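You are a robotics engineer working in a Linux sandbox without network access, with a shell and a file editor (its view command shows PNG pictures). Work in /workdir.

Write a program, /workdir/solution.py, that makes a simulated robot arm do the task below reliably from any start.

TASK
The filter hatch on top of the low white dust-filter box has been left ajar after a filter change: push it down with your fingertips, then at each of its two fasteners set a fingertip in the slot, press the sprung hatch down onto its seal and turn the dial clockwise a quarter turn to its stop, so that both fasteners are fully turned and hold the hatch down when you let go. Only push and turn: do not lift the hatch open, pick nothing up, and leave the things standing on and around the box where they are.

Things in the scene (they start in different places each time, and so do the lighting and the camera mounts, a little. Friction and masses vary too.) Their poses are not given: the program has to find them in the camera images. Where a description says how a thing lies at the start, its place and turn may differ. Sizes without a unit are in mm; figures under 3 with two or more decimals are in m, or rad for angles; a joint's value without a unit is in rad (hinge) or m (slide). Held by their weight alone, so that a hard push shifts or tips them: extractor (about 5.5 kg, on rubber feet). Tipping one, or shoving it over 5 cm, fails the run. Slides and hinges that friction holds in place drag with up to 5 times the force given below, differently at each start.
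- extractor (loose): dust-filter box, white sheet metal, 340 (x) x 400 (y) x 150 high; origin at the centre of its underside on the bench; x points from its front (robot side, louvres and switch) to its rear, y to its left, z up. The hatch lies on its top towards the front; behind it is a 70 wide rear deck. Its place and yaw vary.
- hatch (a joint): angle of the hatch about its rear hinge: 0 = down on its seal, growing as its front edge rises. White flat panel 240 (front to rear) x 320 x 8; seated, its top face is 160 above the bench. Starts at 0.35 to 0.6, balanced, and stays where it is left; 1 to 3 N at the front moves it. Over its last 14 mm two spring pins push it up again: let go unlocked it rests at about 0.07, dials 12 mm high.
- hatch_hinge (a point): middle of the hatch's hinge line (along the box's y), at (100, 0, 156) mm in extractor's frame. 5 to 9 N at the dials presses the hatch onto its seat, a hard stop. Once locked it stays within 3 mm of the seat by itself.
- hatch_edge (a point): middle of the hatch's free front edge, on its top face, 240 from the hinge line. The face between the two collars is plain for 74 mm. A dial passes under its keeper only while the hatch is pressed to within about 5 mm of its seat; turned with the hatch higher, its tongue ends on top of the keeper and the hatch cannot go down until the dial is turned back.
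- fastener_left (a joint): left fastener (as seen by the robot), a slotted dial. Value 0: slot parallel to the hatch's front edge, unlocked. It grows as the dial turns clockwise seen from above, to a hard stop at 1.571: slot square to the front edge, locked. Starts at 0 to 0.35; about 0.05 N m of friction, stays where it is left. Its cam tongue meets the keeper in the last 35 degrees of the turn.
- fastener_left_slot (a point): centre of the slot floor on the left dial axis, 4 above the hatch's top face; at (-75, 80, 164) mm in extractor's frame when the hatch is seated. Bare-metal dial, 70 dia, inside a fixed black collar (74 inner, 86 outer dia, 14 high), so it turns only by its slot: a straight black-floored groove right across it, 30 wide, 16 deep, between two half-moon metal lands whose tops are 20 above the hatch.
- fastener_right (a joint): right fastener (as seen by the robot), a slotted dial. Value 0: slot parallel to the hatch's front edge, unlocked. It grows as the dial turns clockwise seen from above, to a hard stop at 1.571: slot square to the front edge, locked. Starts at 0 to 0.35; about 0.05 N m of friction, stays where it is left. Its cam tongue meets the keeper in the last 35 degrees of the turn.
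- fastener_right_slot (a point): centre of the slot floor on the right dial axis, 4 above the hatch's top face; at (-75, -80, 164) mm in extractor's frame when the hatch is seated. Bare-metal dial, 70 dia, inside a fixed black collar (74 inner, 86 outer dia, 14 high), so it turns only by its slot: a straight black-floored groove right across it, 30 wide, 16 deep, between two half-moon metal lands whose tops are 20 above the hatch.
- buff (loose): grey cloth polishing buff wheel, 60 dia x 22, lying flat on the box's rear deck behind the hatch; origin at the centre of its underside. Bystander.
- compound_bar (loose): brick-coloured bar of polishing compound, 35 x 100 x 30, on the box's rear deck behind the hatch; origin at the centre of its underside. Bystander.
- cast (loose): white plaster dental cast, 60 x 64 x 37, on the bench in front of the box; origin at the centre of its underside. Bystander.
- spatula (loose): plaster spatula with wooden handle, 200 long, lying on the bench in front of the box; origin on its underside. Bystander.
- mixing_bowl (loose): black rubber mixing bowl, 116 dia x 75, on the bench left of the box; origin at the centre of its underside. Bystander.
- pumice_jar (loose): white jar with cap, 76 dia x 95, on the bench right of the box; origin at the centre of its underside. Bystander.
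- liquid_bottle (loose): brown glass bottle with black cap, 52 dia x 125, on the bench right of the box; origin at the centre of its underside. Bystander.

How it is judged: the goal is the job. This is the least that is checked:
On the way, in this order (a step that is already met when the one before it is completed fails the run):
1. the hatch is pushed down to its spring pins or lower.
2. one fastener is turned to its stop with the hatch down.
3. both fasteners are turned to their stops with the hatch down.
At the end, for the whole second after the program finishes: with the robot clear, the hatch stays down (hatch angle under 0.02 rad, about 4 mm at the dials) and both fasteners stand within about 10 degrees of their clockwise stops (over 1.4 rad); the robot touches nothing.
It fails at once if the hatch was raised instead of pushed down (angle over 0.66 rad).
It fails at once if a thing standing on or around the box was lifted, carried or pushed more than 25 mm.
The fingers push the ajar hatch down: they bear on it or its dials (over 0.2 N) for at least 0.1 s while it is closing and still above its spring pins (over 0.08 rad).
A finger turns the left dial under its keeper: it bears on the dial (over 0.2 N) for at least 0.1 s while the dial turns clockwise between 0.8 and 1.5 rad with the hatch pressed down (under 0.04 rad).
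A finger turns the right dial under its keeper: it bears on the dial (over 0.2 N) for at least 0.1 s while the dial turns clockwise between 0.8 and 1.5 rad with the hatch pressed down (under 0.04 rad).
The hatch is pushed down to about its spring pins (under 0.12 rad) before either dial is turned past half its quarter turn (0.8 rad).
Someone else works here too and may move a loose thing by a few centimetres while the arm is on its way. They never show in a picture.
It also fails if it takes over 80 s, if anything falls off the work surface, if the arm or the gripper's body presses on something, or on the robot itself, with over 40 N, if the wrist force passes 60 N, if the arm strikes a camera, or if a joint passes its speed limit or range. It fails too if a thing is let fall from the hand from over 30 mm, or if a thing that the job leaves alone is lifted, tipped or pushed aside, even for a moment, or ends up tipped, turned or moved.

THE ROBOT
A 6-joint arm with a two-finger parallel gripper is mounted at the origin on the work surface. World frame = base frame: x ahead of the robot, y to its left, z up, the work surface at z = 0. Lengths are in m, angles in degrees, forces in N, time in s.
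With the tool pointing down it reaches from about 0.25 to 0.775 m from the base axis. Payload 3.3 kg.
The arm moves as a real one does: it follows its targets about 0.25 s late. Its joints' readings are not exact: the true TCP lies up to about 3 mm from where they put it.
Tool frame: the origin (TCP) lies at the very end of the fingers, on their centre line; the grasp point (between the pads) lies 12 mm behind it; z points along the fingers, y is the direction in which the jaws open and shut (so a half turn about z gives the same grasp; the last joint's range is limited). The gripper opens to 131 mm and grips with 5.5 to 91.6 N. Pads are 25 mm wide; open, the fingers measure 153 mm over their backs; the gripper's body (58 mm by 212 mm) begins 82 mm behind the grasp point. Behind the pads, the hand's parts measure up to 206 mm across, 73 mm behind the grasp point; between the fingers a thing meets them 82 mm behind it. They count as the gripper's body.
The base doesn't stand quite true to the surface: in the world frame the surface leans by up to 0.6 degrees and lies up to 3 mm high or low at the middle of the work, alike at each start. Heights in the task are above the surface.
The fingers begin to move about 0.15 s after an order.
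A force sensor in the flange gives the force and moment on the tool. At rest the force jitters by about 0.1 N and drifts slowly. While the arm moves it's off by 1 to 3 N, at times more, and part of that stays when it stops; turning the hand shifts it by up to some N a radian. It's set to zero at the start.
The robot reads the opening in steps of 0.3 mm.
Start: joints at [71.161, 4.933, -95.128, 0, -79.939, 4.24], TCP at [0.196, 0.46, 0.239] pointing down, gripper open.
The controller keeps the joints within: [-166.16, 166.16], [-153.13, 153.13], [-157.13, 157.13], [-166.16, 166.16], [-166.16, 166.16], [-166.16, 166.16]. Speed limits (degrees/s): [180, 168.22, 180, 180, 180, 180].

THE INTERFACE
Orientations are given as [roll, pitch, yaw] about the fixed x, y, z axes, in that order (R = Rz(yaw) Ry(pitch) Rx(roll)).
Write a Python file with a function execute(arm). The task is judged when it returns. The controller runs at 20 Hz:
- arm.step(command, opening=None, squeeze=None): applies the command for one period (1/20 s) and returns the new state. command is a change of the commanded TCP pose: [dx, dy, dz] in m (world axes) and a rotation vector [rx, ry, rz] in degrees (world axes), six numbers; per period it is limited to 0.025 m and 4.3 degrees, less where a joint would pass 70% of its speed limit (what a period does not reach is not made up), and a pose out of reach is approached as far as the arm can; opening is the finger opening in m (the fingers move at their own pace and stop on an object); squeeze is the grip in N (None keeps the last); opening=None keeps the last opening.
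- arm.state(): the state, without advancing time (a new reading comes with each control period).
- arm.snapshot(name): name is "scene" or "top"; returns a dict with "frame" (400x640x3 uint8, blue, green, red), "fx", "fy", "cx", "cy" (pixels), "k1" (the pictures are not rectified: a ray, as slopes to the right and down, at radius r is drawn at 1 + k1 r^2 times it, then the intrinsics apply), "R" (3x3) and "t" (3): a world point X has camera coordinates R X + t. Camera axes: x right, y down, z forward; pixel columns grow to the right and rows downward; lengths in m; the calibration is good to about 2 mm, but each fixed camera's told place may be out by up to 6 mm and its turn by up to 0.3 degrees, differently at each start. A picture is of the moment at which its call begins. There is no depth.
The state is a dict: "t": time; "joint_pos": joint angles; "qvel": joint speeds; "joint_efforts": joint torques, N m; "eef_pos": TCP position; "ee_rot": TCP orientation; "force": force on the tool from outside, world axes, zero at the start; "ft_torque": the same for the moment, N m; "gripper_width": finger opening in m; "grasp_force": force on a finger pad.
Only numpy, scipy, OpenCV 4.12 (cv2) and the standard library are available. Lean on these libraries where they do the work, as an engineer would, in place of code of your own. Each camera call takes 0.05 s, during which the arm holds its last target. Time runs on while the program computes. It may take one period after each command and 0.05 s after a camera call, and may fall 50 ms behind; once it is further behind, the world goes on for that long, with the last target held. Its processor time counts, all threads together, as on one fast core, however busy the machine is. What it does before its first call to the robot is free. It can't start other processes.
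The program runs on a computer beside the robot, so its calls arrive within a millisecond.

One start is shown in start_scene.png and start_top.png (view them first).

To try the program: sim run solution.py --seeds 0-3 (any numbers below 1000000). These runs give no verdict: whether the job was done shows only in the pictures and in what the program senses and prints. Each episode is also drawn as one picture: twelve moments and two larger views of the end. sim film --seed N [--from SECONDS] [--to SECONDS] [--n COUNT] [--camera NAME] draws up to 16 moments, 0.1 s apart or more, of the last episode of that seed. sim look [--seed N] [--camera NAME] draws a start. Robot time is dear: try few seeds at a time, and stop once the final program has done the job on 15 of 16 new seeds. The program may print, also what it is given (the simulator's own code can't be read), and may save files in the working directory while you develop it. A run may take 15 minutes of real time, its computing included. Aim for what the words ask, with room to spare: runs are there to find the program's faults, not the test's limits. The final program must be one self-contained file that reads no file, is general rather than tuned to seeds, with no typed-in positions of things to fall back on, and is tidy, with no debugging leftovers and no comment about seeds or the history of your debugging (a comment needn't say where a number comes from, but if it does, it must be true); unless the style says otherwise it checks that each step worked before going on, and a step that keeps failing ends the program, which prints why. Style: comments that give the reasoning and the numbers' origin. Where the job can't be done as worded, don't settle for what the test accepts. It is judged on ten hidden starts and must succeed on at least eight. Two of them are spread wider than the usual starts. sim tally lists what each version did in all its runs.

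View /workdir/start_scene.png

View /workdir/start_top.png

```bash
cd /workdir; ls -la; sim --help; sim run --help; sim look --help; sim film --help; nproc; python3 -V
```

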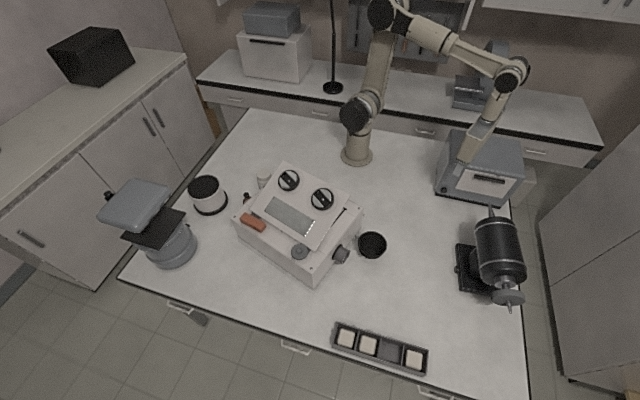

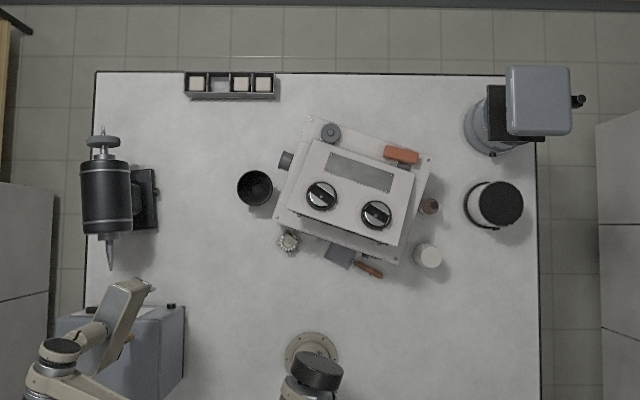

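```text
total 688
drwxr-xr-x  3 agent agent   4096 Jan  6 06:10 .
drwxr-xr-x 23 root  root    4096 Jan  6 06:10 ..
drwxr-xr-x  2 agent agent   4096 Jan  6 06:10 pics
-rw-r--r--  1 agent agent 376900 Jan  1  1970 start_scene.png
-rw-r--r--  1 agent agent 309107 Jan  1  1970 start_top.png
usage: sim [-h] {run,look,film,tally} ...

positional arguments:
  {run,look,film,tally}

options:
  -h, --help            show this help message and exit
usage: sim run [-h] [--seeds SEEDS] [--film] program

positional arguments:
  program

options:
  -h, --help     show this help message and exit
  --seeds SEEDS
  --film
usage: sim look [-h] [--seed SEED] [--camera CAMERA]

options:
  -h, --help       show this help message and exit
  --seed SEED
  --camera CAMERA
usage: sim film [-h] [--seed SEED] [--from START] [--to STOP] [--n N]
                [--camera CAMERA]

options:
  -h, --help       show this help message and exit
  --seed SEED
  --from START
  --to STOP
  --n N
  --camera CAMERA
4
Python 3.13.15
```

```bash
cd /workdir; mkdir -p dev data; cat > dev/grab.py <<'E'
import numpy as np, pickle, time, os
def execute(arm):
    d={'state':arm.state()}
    for n in ('top','scene'):
        d[n]=[arm.snapshot(n) for _ in range(3)]
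    k=len(os.listdir('/workdir/data'))
    pickle.dump(d,open('/workdir/data/s%d_%d.pkl'%(k,time.time_ns()%100000),'wb'))
    print(d['state'])
    for n in ('top','scene'):
        s=d[n][0]; print(n,{k:v for k,v in s.items() if k!='frame'}, -np.array(s['R']).T@s['t'])
E
sim run dev/grab.py --seeds 0-1; ls data pics; sim look --seed 2; sim tally
```

```text
seed 0: ran (1.6 s)
  peaks (forces smoothed over 0.04 s; joint_speed as a share of its limit): {'wrist_N': 0.04, 'joint_speed': 0.0}
  printed:
    {'t': 0.0, 'joint_pos': array([ 7.11613006e+01,  4.95557441e+00, -9.51556890e+01,  6.84198727e-03,
           -7.99390676e+01,  4.23900573e+00]), 'qvel': array([ 0.03142042, -0.01611175, -0.04945305, -0.0176755 , -0.04687865,
            0.00623767]), 'joint_efforts': array([-2.05775937e-01, -2.21870049e+01,  1.91051557e+01, -1.01866827e+00,
           -1.80194114e-03,  4.79277495e-03]), 'eef_pos': array([0.1958774 , 0.45978063, 0.23808024]), 'ee_rot': array([-1.79997003e+02,  5.06912581e-02,  6.69210980e+01]), 'force': array([0., 0., 0.]), 'ft_torque': array([-6.91188604e-05, -9.72524448e-04,  5.88290153e-04]), 'grasp_force': 0.0, 'gripper_width': 0.1311}
    top {'fx': 412.9910918602131, 'fy': 412.9910918602131, 'cx': 322.47685877593165, 'cy': 195.22980393261932, 'k1': -0.023993715427272567, 'R': array([[-0.00732533, -0.99996731,  0.0034246 ],
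           [-0.99769573,  0.0070776 , -0.06747695],
           [ 0.06745051, -0.003911  , -0.99771496]]), 't': array([-0.03536418,  0.54641685,  1.30944957])} [ 0.45657566 -0.03410909  1.34344908]
    scene {'fx': 282.94363172906185, 'fy': 282.94363172906185, 'cx': 320.3639814607515, 'cy': 205.71711516271642, 'k1': -0.022874920072068445, 'R': array([[-0.30661588,  0.95179492,  0.00855211],
           [ 0.76968532,  0.25321609, -0.58605983],
           [-0.5599743 , -0.17311282, -0.81022265]]), 't': array([ 0.17986604, -0.29207802,  1.49108343])} [1.11492635 0.16088893 1.03539613]
seed 1: ran (1.6 s)
  peaks (forces smoothed over 0.04 s; joint_speed as a share of its limit): {'wrist_N': 0.04, 'joint_speed': 0.0}
  printed:
    {'t': 0.0, 'joint_pos': array([ 7.11617070e+01,  4.95594685e+00, -9.51562557e+01,  6.43747323e-03,
           -7.99389528e+01,  4.24008064e+00]), 'qvel': array([-0.01168861,  0.01427711, -0.04025863,  0.00567502,  0.07308031,
            0.06063136]), 'joint_efforts': array([-2.03203927e-01, -2.22025578e+01,  1.91110259e+01, -1.01690688e+00,
            1.13044473e-02,  1.10934950e-02]), 'eef_pos': array([0.19587522, 0.45977767, 0.23807276]), 'ee_rot': array([-1.79997462e+02,  5.14839826e-02,  6.69205001e+01]), 'force': array([0., 0., 0.]), 'ft_torque': array([0.01127211, 0.00751431, 0.00424746]), 'grasp_force': 0.0, 'gripper_width': 0.1311}
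    top {'fx': 412.9910918602131, 'fy': 412.9910918602131, 'cx': 322.47685877593165, 'cy': 195.22980393261932, 'k1': -0.023993715427272567, 'R': array([[-2.01465162e-02, -9.99796494e-01, -1.04296749e-03],
           [-9.96826219e-01,  2.01670002e-02, -7.70115615e-02],
           [ 7.70169228e-02, -5.11857329e-04, -9.97029654e-01]]), 't': array([-0.01323043,  0.54345069,  1.32676692])} [ 0.43927584 -0.02350839  1.36466415]
    scene {'fx': 282.94363172906185, 'fy': 282.94363172906185, 'cx': 320.3639814607515, 'cy': 205.71711516271642, 'k1': -0.022874920072068445, 'R': array([[-0.25936302,  0.96574972,  0.00763542],
           [ 0.77479956,  0.21278792, -0.59532088],
           [-0.5765557 , -0.1484883 , -0.80345177]]), 't': array([ 0.14753662, -0.30183689,  1.46597597])} [1.11734543 0.13942406 0.99702469]
2 run
data:
s0_31475.pkl
s1_22334.pkl

pics:
picture: /workdir/pics/look_1.png
version 1, dev/grab.py: 2 runs, on seeds 0-1; peak wrist force 0 N, highest fall 0 mm, largest shift of a thing to be left alone 0 mm
The program as it stands hasn't run.
```

```bash
cd /workdir; sed -i '/print/d;/for n in (.top.,.scene.):$/{x;s/^/x/;/xx/{x;d};x}' dev/grab.py; cat dev/grab.py; sim run dev/grab.py --seeds 2-11 | grep -c ran; ls data; cat > dev/mont.py <<'E'
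import pickle,glob,cv2,numpy as np,re
fs=sorted(glob.glob('data/s*.pkl'),key=lambda f:int(re.findall(r's(\d+)_',f)[0]))
for n,(x0,y0,x1,y1) in (('top',(200,70,460,330)),('scene',(180,100,420,340))):
    ims=[cv2.resize(pickle.load(open(f,'rb'))[n][0]['frame'][y0:y1,x0:x1],(480,480),interpolation=cv2.INTER_CUBIC) for f in fs[:12]]
    cv2.imwrite(f'pics/m_{n}.png',np.vstack([np.hstack(ims[i:i+4]) for i in (0,4,8)]))
E
python3 dev/mont.py
```

View /workdir/pics/m_top.png

View /workdir/pics/m_scene.png

```text
import numpy as np, pickle, time, os
def execute(arm):
    d={'state':arm.state()}
    for n in ('top','scene'):
        d[n]=[arm.snapshot(n) for _ in range(3)]
    k=len(os.listdir('/workdir/data'))
    pickle.dump(d,open('/workdir/data/s%d_%d.pkl'%(k,time.time_ns()%100000),'wb'))
10
s0_31475.pkl
s10_10661.pkl
s11_44976.pkl
s1_22334.pkl
s2_71778.pkl
s3_32557.pkl
s4_97759.pkl
s5_65682.pkl
s6_52040.pkl
s7_28892.pkl
s8_26289.pkl
s9_50185.pkl
```

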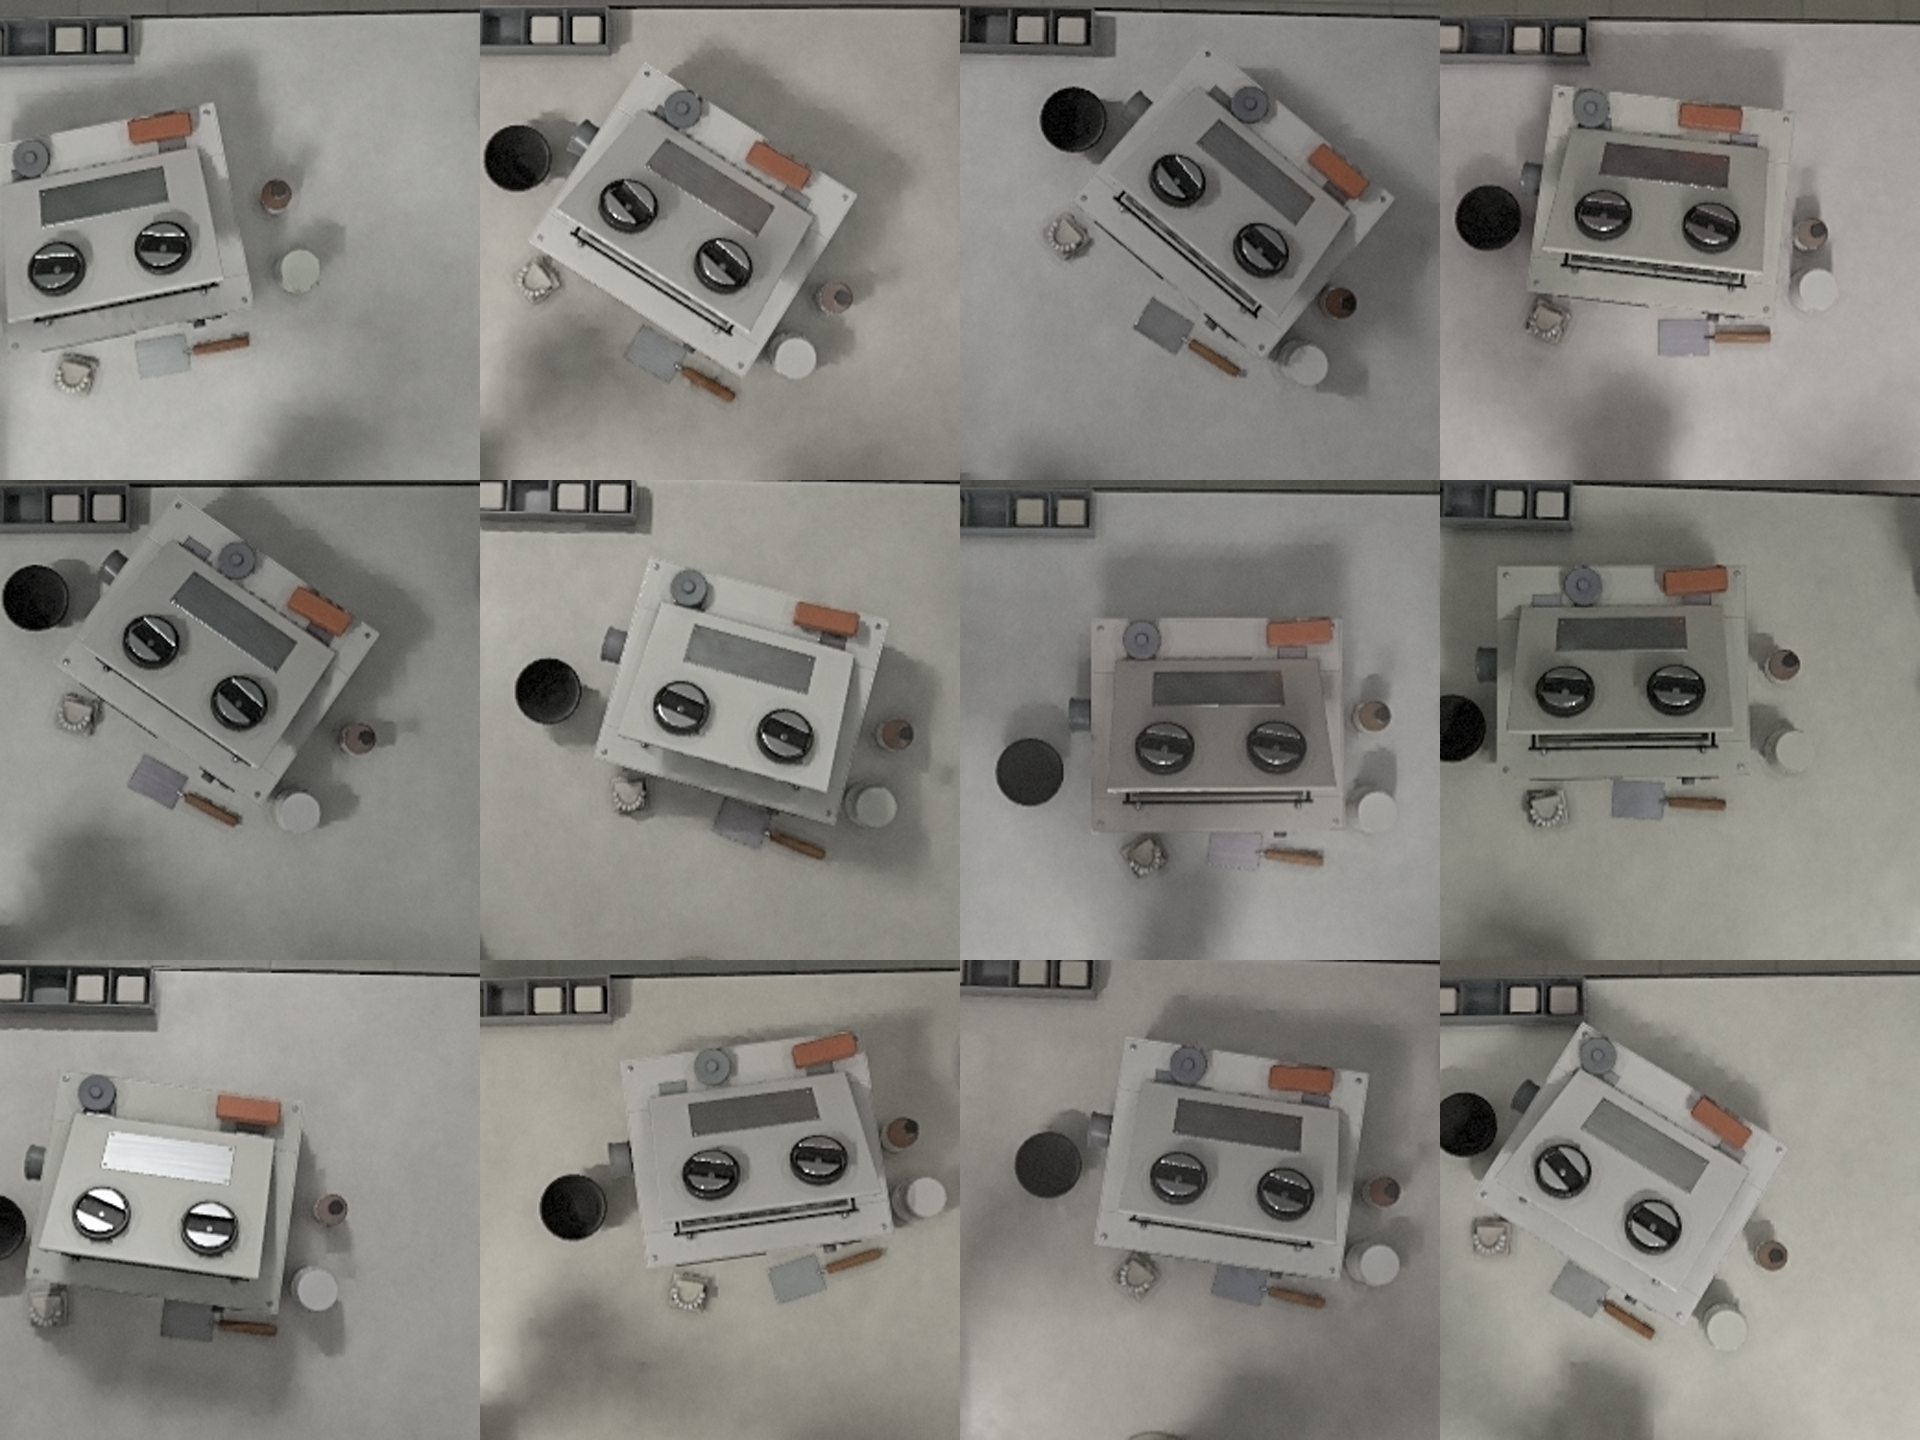

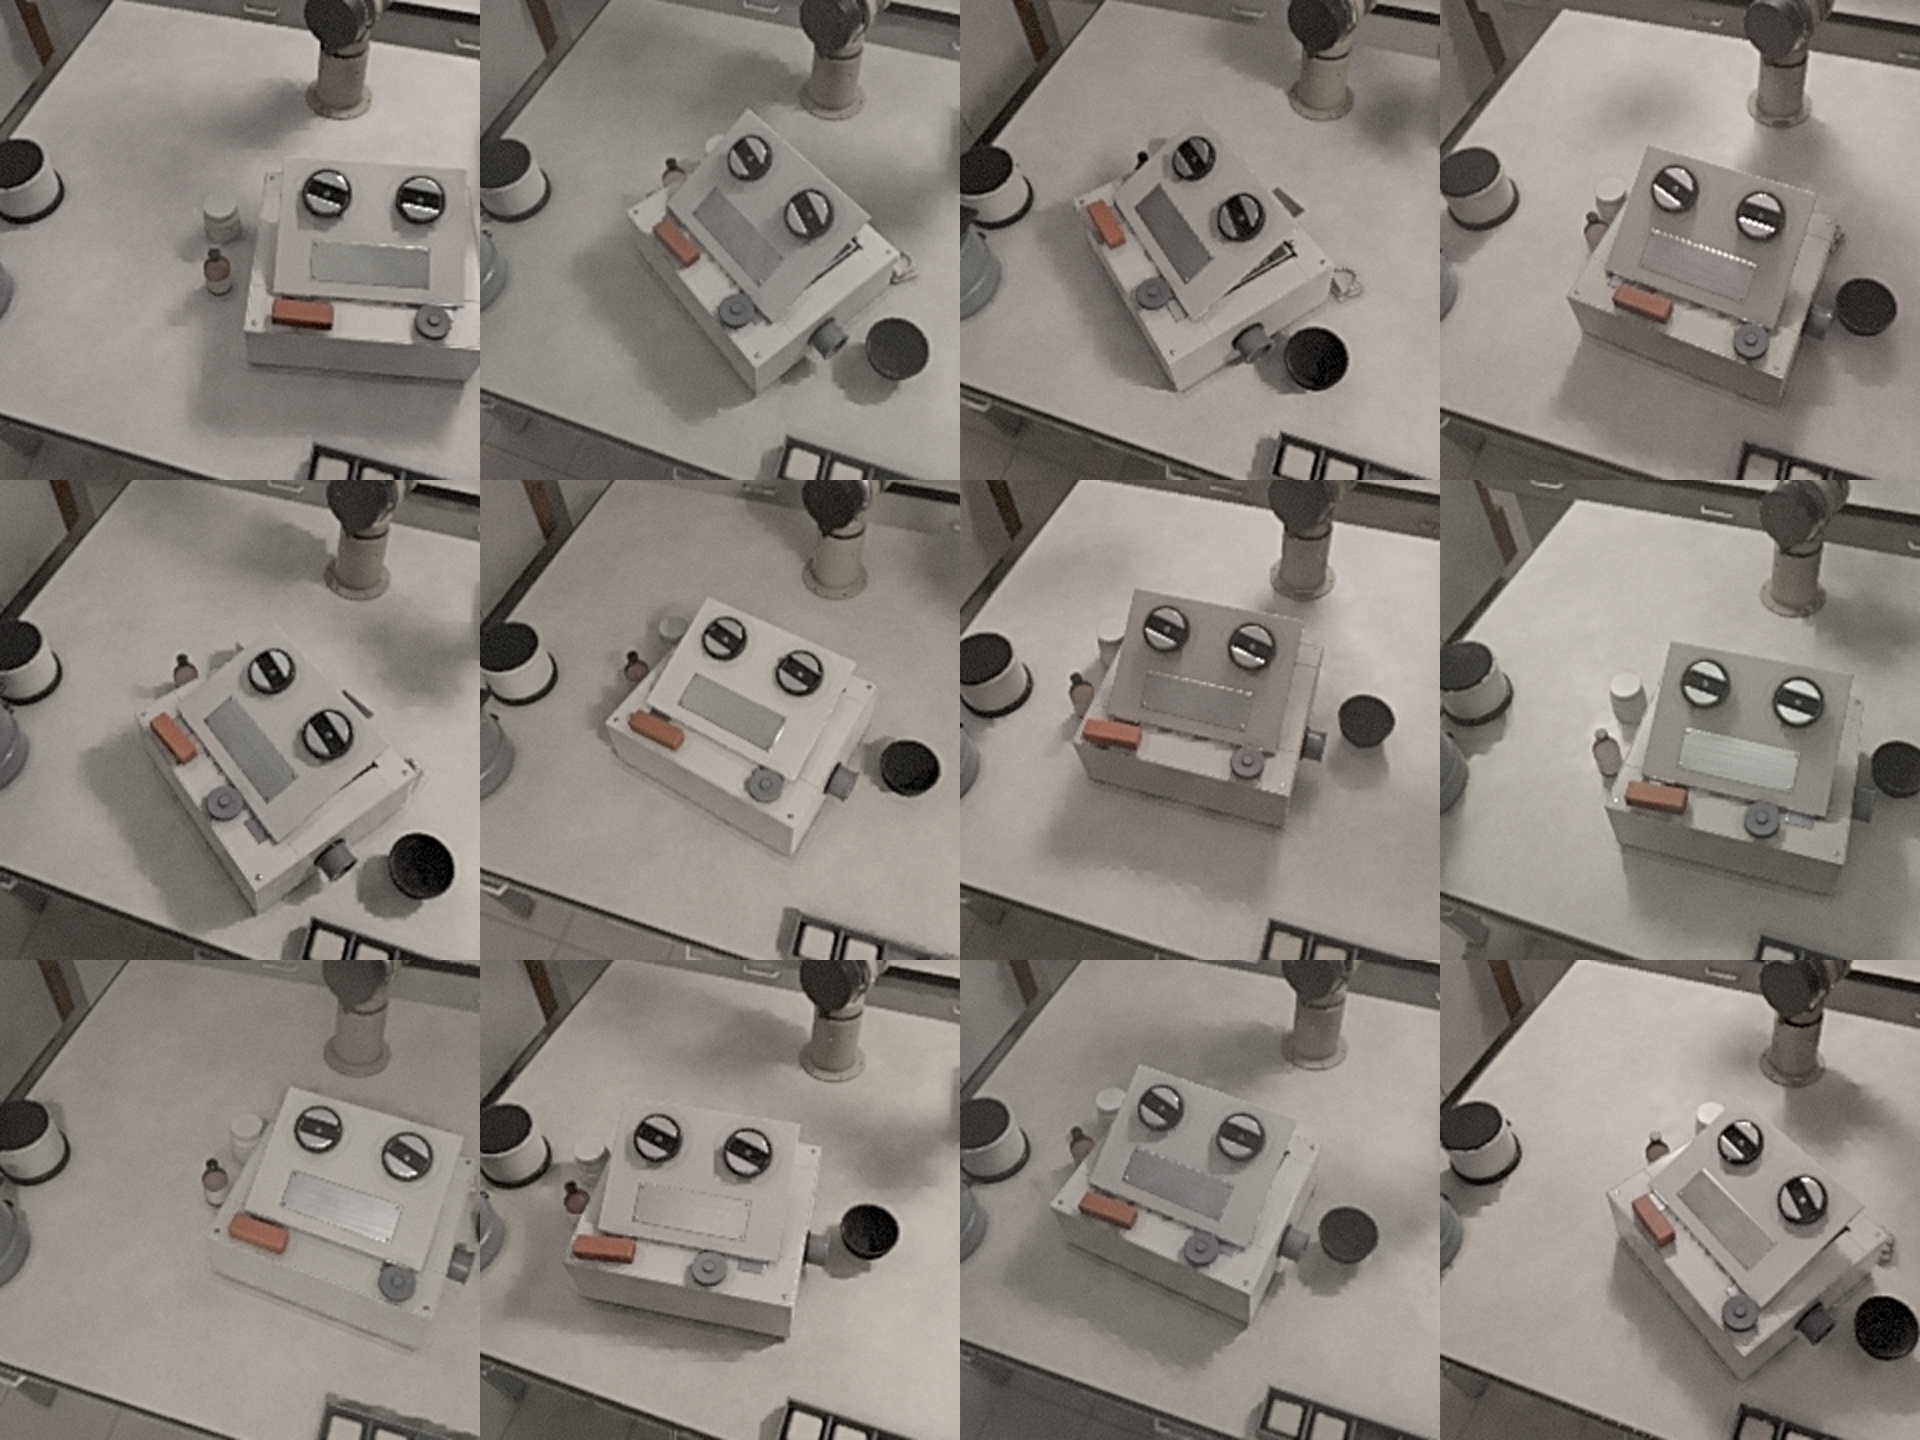

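```bash
cd /workdir; cat > dev/zoom.py <<'E'
import pickle,glob,cv2,numpy as np,re
fs=sorted(glob.glob('data/s*.pkl'),key=lambda f:int(re.findall(r's(\d+)_',f)[0]))
def crop(i,n,x,y):
    f=np.mean([s['frame'] for s in pickle.load(open(fs[i],'rb'))[n]],0).astype(np.uint8)
    return f[y-24:y+24,x-24:x+24]
L=[crop(6,'top',311,214),crop(8,'top',255,207),crop(1,'top',280,181),crop(9,'top',325,186),crop(6,'scene',326,183),crop(8,'scene',383,198),crop(2,'scene',296,179),crop(3,'scene',340,207)]
L2=[cv2.resize(c,None,fx=9,fy=9,interpolation=cv2.INTER_NEAREST) for c in L]
cv2.imwrite('pics/z.png',np.vstack([np.hstack(L2[:4]),np.hstack(L2[4:])]))
for c in (L[0],L[3],L[6]): print(c[:,26].mean(1).astype(int))
d=pickle.load(open(fs[0],'rb'))
print(np.std(d['top'][0]['frame'].astype(float)-d['top'][1]['frame']))
E
python3 dev/zoom.py
```

View /workdir/pics/z.png

```text
[ 62  66  82  93  93  90  92  89  90  86  79  48  68  74  74  76  80  88
  68  45  44  37  33  35  31  34  35  49  74  76  75  80 121 150  42  40
  47  55  48  60  95 100 102 104 105 107 124 161]
[ 78  92 131 148 148 144 144 142 139 108  70  54  91  93  91  94 106 115
  37  37  35  30  37  25  17  27  69  98  94  93 115 133  19  22  45  53
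  33  61 113 134 138 141 144 147 154 168 137  40]
[146 146 146 144 143 144 146 144 142 144 142 143 143  66  74  91  89  92
  91  89  67  33  10  29  37  24   9  18  22  24  14  23  35  30  31  96
 129 133 131 136 138 140 141 141 143 142 143 142]
2.1676965409966114
```

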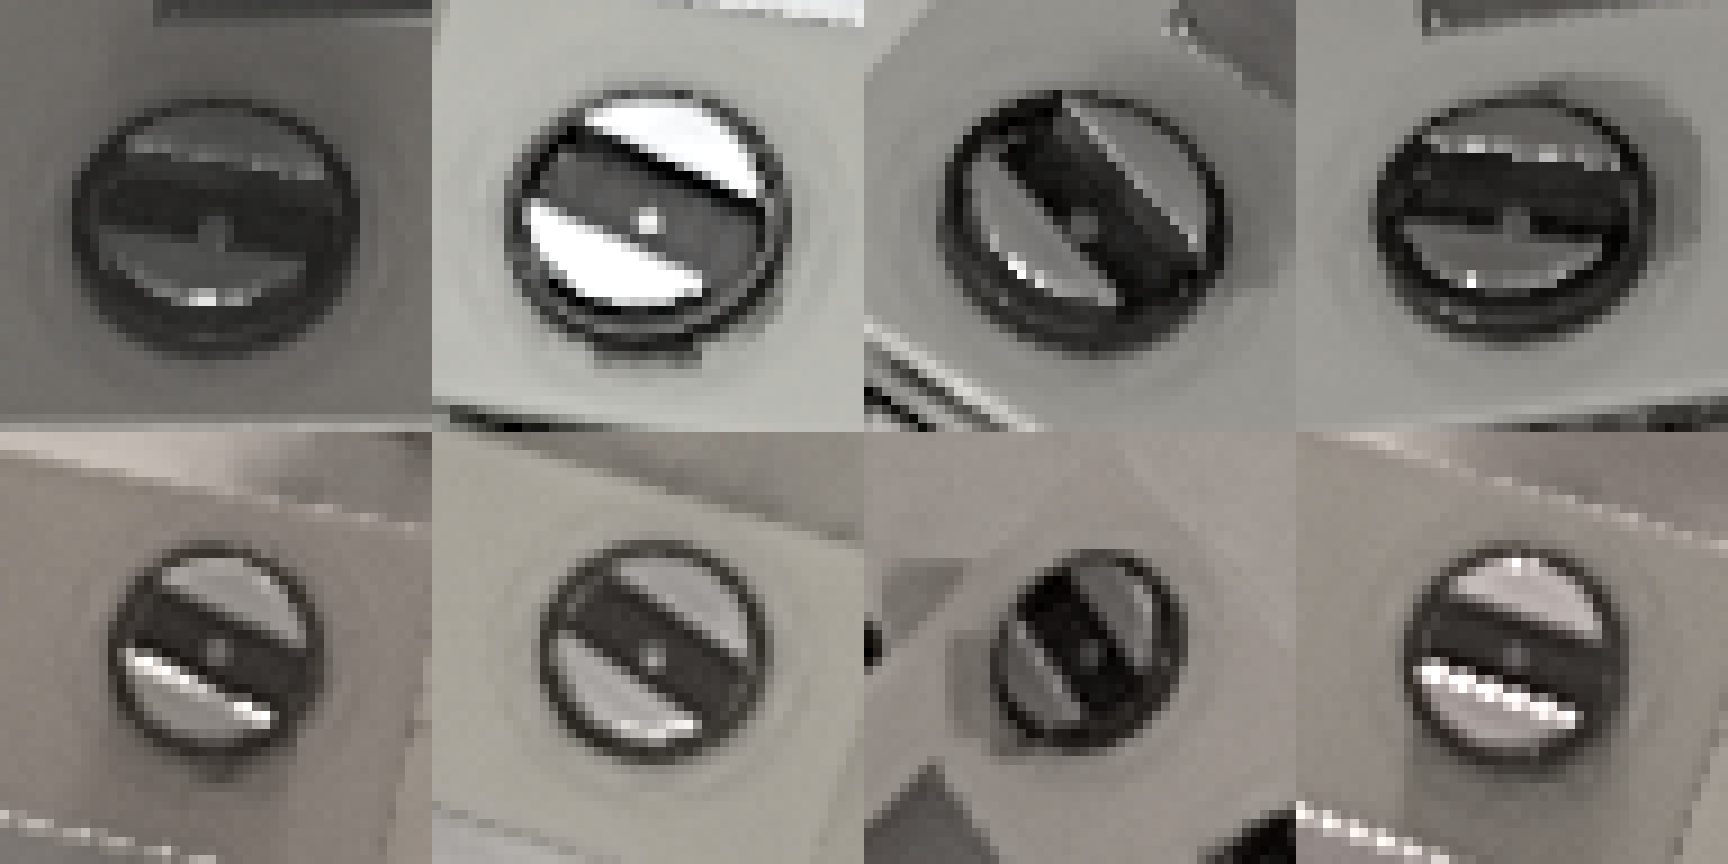

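```bash
cd /workdir; cat > dev/head.py <<'E'
"""Push the dust-filter hatch shut and lock its two quarter-turn fasteners.

1. Both cameras find the two black collars, which give the box's pose and the hatch's angle.
2. The shut fingertips push the hatch down between the collars, as far as its seat.
3. The cameras may be a centimetre out and the fingers have only 2.5 mm to spare each side in a
   slot, so the fingertips touch the collars to measure that error.
4. At each dial the fingertips go into the slot, spread along it like a screwdriver's blade, press
   the hatch onto its seat and turn until the wrist feels the stop.
5. With the arm clear, the cameras confirm each turn and that the hatch stays down.

Units are m, N, s and rad.
"""
from dataclasses import dataclass, replace
from itertools import combinations

import cv2
import numpy as np
from scipy.ndimage import map_coordinates
from scipy.optimize import least_squares
from scipy.spatial.transform import Rotation

# Geometry, from the task description.
HINGE = np.array([0.100, 0.0, 0.156])   # in the box's frame
FACE = 0.004                            # hatch's top face above the hinge line (160 - 156)
DIAL_X = -0.175                         # dial axes from the hinge line (-75 - 100)
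DIAL_Y = {"left": 0.080, "right": -0.080}
COLLAR_R, COLLAR_H = 0.043, 0.014
DIAL_R, LAND_H, FLOOR_H = 0.035, 0.020, 0.004
SLOT_W = 0.030
PAD_W = 0.025
ON_PINS = 0.07                          # hatch angle when it rests unlocked on its spring pins
STOP = np.pi / 2                        # dial angle at its clockwise stop
DT = 0.05


class Failure(Exception):
    """A step did not work; the message says why."""


def rot(axis, angle):
    return Rotation.from_euler(axis, angle).as_matrix()


def wrap(angle, period=2 * np.pi):
    return (angle + period / 2) % period - period / 2


@dataclass(frozen=True)
class Box:
    """Pose of the filter box on the bench, and the angle of its hatch."""
    x: float
    y: float
    yaw: float
    hatch: float

    def axes(self):
        """Hatch frame: x towards the hinge, y to the left, z out of the top face."""
        return rot("z", self.yaw) @ rot("y", self.hatch)

    def point(self, local):
        """World position of points given from the spot on the hatch's face midway between the dials."""
        hinge = np.array([self.x, self.y, 0.0]) + rot("z", self.yaw) @ HINGE
        return hinge + (np.asarray(local) + [DIAL_X, 0.0, FACE]) @ self.axes().T

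    def middle(self):
        return self.point([0.0, 0.0, 0.0])


# ---------------------------------------------------------------- vision

class View:
    """A camera's picture (several frames averaged against noise) with its calibration."""

    def __init__(self, shots):
        shot = shots[0]
        self.grey = np.mean([cv2.cvtColor(s["frame"], cv2.COLOR_BGR2GRAY) for s in shots], axis=0)
        self.R, self.t, self.k1 = np.asarray(shot["R"]), np.asarray(shot["t"]), shot["k1"]
        self.f, self.c = np.array([shot["fx"], shot["fy"]]), np.array([shot["cx"], shot["cy"]])
        self.eye = -self.R.T @ self.t

    def project(self, points):
        cam = points @ self.R.T + self.t
        slope = cam[..., :2] / cam[..., 2:]
        return slope * (1 + self.k1 * np.sum(slope ** 2, axis=-1, keepdims=True)) * self.f + self.c

    def at_height(self, pixel, z):
        """Where the ray through a pixel meets the level z."""
        K = np.array([[self.f[0], 0, self.c[0]], [0, self.f[1], self.c[1]], [0, 0, 1]])
        slope = cv2.undistortPoints(np.float64([[pixel]]), K, np.array([self.k1, 0, 0, 0])).ravel()
        ray = self.R.T @ np.append(slope, 1.0)
        return self.eye + ray * (z - self.eye[2]) / ray[2]

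    def sample(self, pixels):
        return map_coordinates(self.grey, [pixels[..., 1], pixels[..., 0]], order=1, mode="nearest")


def dark_discs(view):
    """Pixel centres of the dark round outlines that are about a collar's size."""
    # The dials lie between 0.17 (hatch shut) and 0.28 (wide ajar) above the bench.
    size = 2 * COLLAR_R * view.f[0] / (view.eye[2] - 0.22)
    grey = view.grey.astype(np.uint8)
    span = int(1.4 * size) | 1
    smooth = cv2.medianBlur(grey, 5)    # removes glints, which would pass for the background
    background = cv2.morphologyEx(smooth, cv2.MORPH_CLOSE, np.ones((span, span), np.uint8))
    found = []
    for share in (0.35, 0.45, 0.55, 0.65, 0.75):    # no one threshold suits all lighting
        mask = (grey < share * background).astype(np.uint8)
        for contour in cv2.findContours(mask, cv2.RETR_LIST, cv2.CHAIN_APPROX_SIMPLE)[0]:
            if len(contour) < 12:
                continue
            hull = cv2.convexHull(contour)
            centre, radius = cv2.minEnclosingCircle(hull)
            if (0.75 < 2 * radius / size < 1.25 and cv2.contourArea(hull) > 0.65 * np.pi * radius ** 2
                    and all(np.hypot(*(c - centre)) > 3 for c in found)):
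                found.append(np.array(centre))
    return found


def collar_outline(view, box):
    """Points on both collars' silhouettes (hatch frame) and their outward directions."""
    phi = np.linspace(0, 2 * np.pi, 36, endpoint=False)
    radial = np.tile(np.c_[np.cos(phi), np.sin(phi), 0 * phi], (2, 1))
    local = COLLAR_R * radial
    local[:, 1] += np.repeat(list(DIAL_Y.values()), len(phi))
    # On the side facing the camera the outline is the collar's foot, on the far side its top rim.
    facing = np.sum((view.eye - box.point(local)) * (radial @ box.axes().T), axis=1) > 0
    local[~facing, 2] = COLLAR_H
    return local, radial


def collar_edges(view, box, shift, reach):
    """Look within `reach` pixels of the predicted outline for the step from black collar to white hatch.

    Returns the outline points, their image normals, the edge pixels and which of those are true steps.
    """
    local, radial = collar_outline(view, box)
    pixel = view.project(box.point(local)) + shift
    tangent = view.project(box.point(local + 1e-3 * np.cross([0, 0, 1], radial))) + shift - pixel
    normal = np.c_[-tangent[:, 1], tangent[:, 0]] / np.linalg.norm(tangent, axis=1, keepdims=True)
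    offsets = np.arange(-reach, reach + 0.01, 0.25)
    line = pixel[:, None] + offsets[None, :, None] * normal[:, None]
    inside = view.sample(line - 0.75 * normal[:, None])
    outside = view.sample(line + 0.75 * normal[:, None])
    step = outside - inside
    best = np.argmax(step, axis=1)
    rows = np.arange(len(best))
    sharp = inside[rows, best] < 0.8 * outside[rows, best]
    return local, normal, line[rows, best], sharp


def fit_box(views, guess, hatch_sigma):
    """Fit the box to the collars' outlines.

    Each picture may slide as a whole, to take up its camera's calibration error (6 mm and 0.3 degrees
    make about 1.5 pixels). Returns the box, those slides, and the share of the outline that is
    matched to within a pixel in each picture.
    """
    def residuals(p, edges):
        box = Box(*p[:4])
        return [np.sum((view.project(box.point(local)) + shift - edge) * normal, axis=1)[sharp]
                for view, shift, (local, normal, edge, sharp) in zip(views, p[4:].reshape(-1, 2), edges)]

    def cost(p, edges):
        # The priors are scaled to stay in the quadratic part of the robust loss.
        priors = 0.1 * np.r_[(p[3] - guess.hatch) / hatch_sigma, p[4:] / 1.5]
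        return np.concatenate([0.1 / 0.5 * r for r in residuals(p, edges)] + [priors])

    p = np.r_[guess.x, guess.y, guess.yaw, guess.hatch, np.zeros(2 * len(views))]
    for reach in (6, 3, 1.5):
        edges = [collar_edges(v, Box(*p[:4]), s, reach) for v, s in zip(views, p[4:].reshape(-1, 2))]
        p = least_squares(cost, p, args=(edges,), loss="soft_l1", f_scale=0.15, x_scale="jac",
                          ftol=1e-4, max_nfev=12).x
    matched = [np.sum(np.abs(r) < 1.0) / len(e[0]) for r, e in zip(residuals(p, edges), edges)]
    return Box(*p[:4]), p[4:].reshape(-1, 2), matched


def outline_score(views, box):
    """Share of the predicted outline that has a dark-to-light step nearby, in the worse picture."""
    return min(np.mean(collar_edges(view, box, 0.0, 2.0)[3]) for view in views)


def find_box(views, hatch, hatch_sigma):
    """Search the pictures (top one first) for the box, expecting its hatch near the angle `hatch`."""
    top = views[0]
    guesses = []
    for pair in combinations(dark_discs(top), 2):
        for angle in hatch + hatch_sigma * np.linspace(-1, 1, 7 if hatch_sigma > 0.05 else 1):
            centred = Box(0.0, 0.0, 0.0, angle).point([0, 0, COLLAR_H / 2])
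            a, b = (top.at_height(pixel, centred[2]) for pixel in pair)
            if abs(np.linalg.norm(a - b) - (DIAL_Y["left"] - DIAL_Y["right"])) > 0.02:
                continue
            middle = (a + b) / 2
            yaw = np.arctan2(*(a - b)[1::-1]) + np.pi / 2
            if np.cos(yaw - np.arctan2(middle[1], middle[0])) < 0:    # the front faces the robot
                yaw += np.pi
            origin = middle - rot("z", yaw) @ centred
            guesses.append(Box(origin[0], origin[1], wrap(yaw), angle))
    guesses.sort(key=lambda guess: -outline_score(views, guess))
    for guess in guesses[:4]:
        box, shifts, matched = fit_box(views, guess, hatch_sigma)
        if min(matched) > 0.7:
            return box, shifts
    raise Failure("the two dial collars are not to be found in the pictures")


def slot_angle(views, shifts, box, side):
    """The dial's angle: the turn at which the land tops are brightest against the slot between them."""
    angles = np.radians(np.arange(-45.0, 135.0))
    along = np.linspace(-0.023, 0.023, 17)    # short of the 32 mm half-length of a land's straight edge
    score = np.zeros(len(angles))
    for view, shift in zip(views, shifts):
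        def brightness(across):
            u, v = (g.ravel() for g in np.meshgrid(along, np.r_[across, -across]))
            sin, cos = np.sin(angles)[:, None], np.cos(angles)[:, None]
            local = np.stack([u * sin + v * cos, DIAL_Y[side] + u * cos - v * sin,
                              np.full((len(angles), len(u)), LAND_H)], axis=-1)
            # The logarithm keeps a glint from outweighing the rest.
            return np.log(view.sample(view.project(box.point(local)) + shift) + 20).mean(axis=1)
        margins = np.array([0.001, 0.003, 0.005, 0.007])
        score += brightness(SLOT_W / 2 + margins) - brightness(SLOT_W / 2 - margins)
    # The peak is flat-topped, so take the centroid of its top fifth.
    weight = np.maximum(score - 0.8 * score.max(), 0)
    return float(weight @ angles / weight.sum())
E
cat > dev/vt.py <<'E'
import sys; sys.path.insert(0,'dev')
from head import *
import pickle,glob,re,time
fs=sorted(glob.glob('data/s*.pkl'),key=lambda f:int(re.findall(r's(\d+)_',f)[0]))
tiles=[]
for f in fs:
    d=pickle.load(open(f,'rb')); t=time.process_time()
    V=[View(d['top']),View(d['scene'])]
    b,sh=find_box(V,0.475,0.15)
    t=time.process_time()-t
    m=fit_box(V,b,0.15)[2]
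    A={s:[slot_angle(V,sh,b,s)]+[slot_angle([v],[h],b,s) for v,h in zip(V,sh)] for s in DIAL_Y}
    print(len(dark_discs(V[0])),np.round([b.x,b.y,np.degrees(b.yaw),b.hatch],3),sh.round(1).ravel(),np.round(m,2),[np.degrees(a).round(1) for a in A.values()],round(t,2))
    for v,h in zip(V,sh):
        c=(v.project(b.middle())).astype(int); o=c-[48,36]
        im=cv2.cvtColor(cv2.resize(v.grey[o[1]:o[1]+72,o[0]:o[0]+96].astype(np.uint8),None,fx=4,fy=4,interpolation=cv2.INTER_CUBIC),8)
        P=list(collar_outline(v,b)[0])
        for s in DIAL_Y:
            a=A[s][0]
            P+=[[u*np.sin(a)+w*np.cos(a),DIAL_Y[s]+u*np.cos(a)-w*np.sin(a),.02] for u in np.linspace(-.03,.03,7) for w in(-.015,.015)]
        for p in (v.project(b.point(P))+h-o+.5)*4: cv2.circle(im,tuple(p.astype(int)),1,(0,255,0),-1)
        tiles.append(im)
cv2.imwrite('pics/z.png',np.vstack([np.hstack(tiles[i:i+4]) for i in range(0,24,4)]))
E
python3 dev/vt.py
```

View /workdir/pics/z.png

```text
8 [ 0.549  0.156 10.229  0.389] [-1.7  0.3 -1.2  0.4] [1. 1.] [array([ 8.6, 10. ,  7.9]), array([16.5, 17.1, 15.9])] 0.49
3 [ 5.5800e-01 -2.1000e-02 -3.2796e+01  5.5900e-01] [-1.5 -1.1  1.3 -1.7] [1.   0.99] [array([18.2, 18.5, 17.8]), array([11. , 10.9, 11.1])] 0.23
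7 [  0.59   -0.116 -39.131   0.499] [-1.1 -2.2  2.1  1. ] [0.99 1.  ] [array([14. , 14.2, 13.7]), array([3.5, 4. , 2.8])] 0.35
5 [ 0.592 -0.01  -5.899  0.556] [ 0.3  1.2  0.2 -0.1] [0.97 1.  ] [array([0.8, 0.4, 1.1]), array([17.9, 17.5, 18.2])] 0.29
4 [ 6.3300e-01 -2.5000e-02 -3.5737e+01  3.0800e-01] [-0.3  0.5 -0.4 -1.8] [1.   0.97] [array([7.5, 7.9, 7.2]), array([7.8, 7.5, 8. ])] 0.16
7 [  0.556  -0.068 -14.05    0.327] [ 0.3 -0.8  0.7 -0.3] [0.94 0.99] [array([8.5, 8.2, 8.8]), array([10.1, 10. , 10.2])] 0.19
4 [ 0.524 -0.088  1.154  0.614] [0.3 1.8 0.2 0.7] [1.   0.97] [array([13.9, 12.9, 14.6]), array([13.9, 12.8, 14.5])] 0.2
4 [0.598 0.025 2.019 0.581] [-0.5  0.5  0.6  1.9] [1. 1.] [array([8., 8., 8.]), array([8.8, 8.4, 9. ])] 0.17
7 [ 0.536  0.083 -6.183  0.387] [ 0.6 -0.2  1.1 -1.3] [0.93 1.  ] [array([17.5, 17.1, 18.3]), array([-0.2, -0.6,  0.6])] 0.27
3 [ 0.609 -0.113  6.095  0.522] [-0.4 -2.4  0.8 -0.2] [0.49 0.94] [array([17.3, 16.2, 18. ]), array([16.9, 15.9, 17.7])] 0.14
6 [ 0.572 -0.113 -7.061  0.463] [0.4 0.5 0.9 0.3] [1. 1.] [array([2.4, 1.7, 2.7]), array([13.6, 13. , 13.9])] 0.19
4 [  0.571   0.038 -31.909   0.347] [-0.4  0.8 -0.5 -1. ] [0.99 1.  ] [array([18.7, 18.6, 18.8]), array([1.3, 1.4, 1.2])] 0.24
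```

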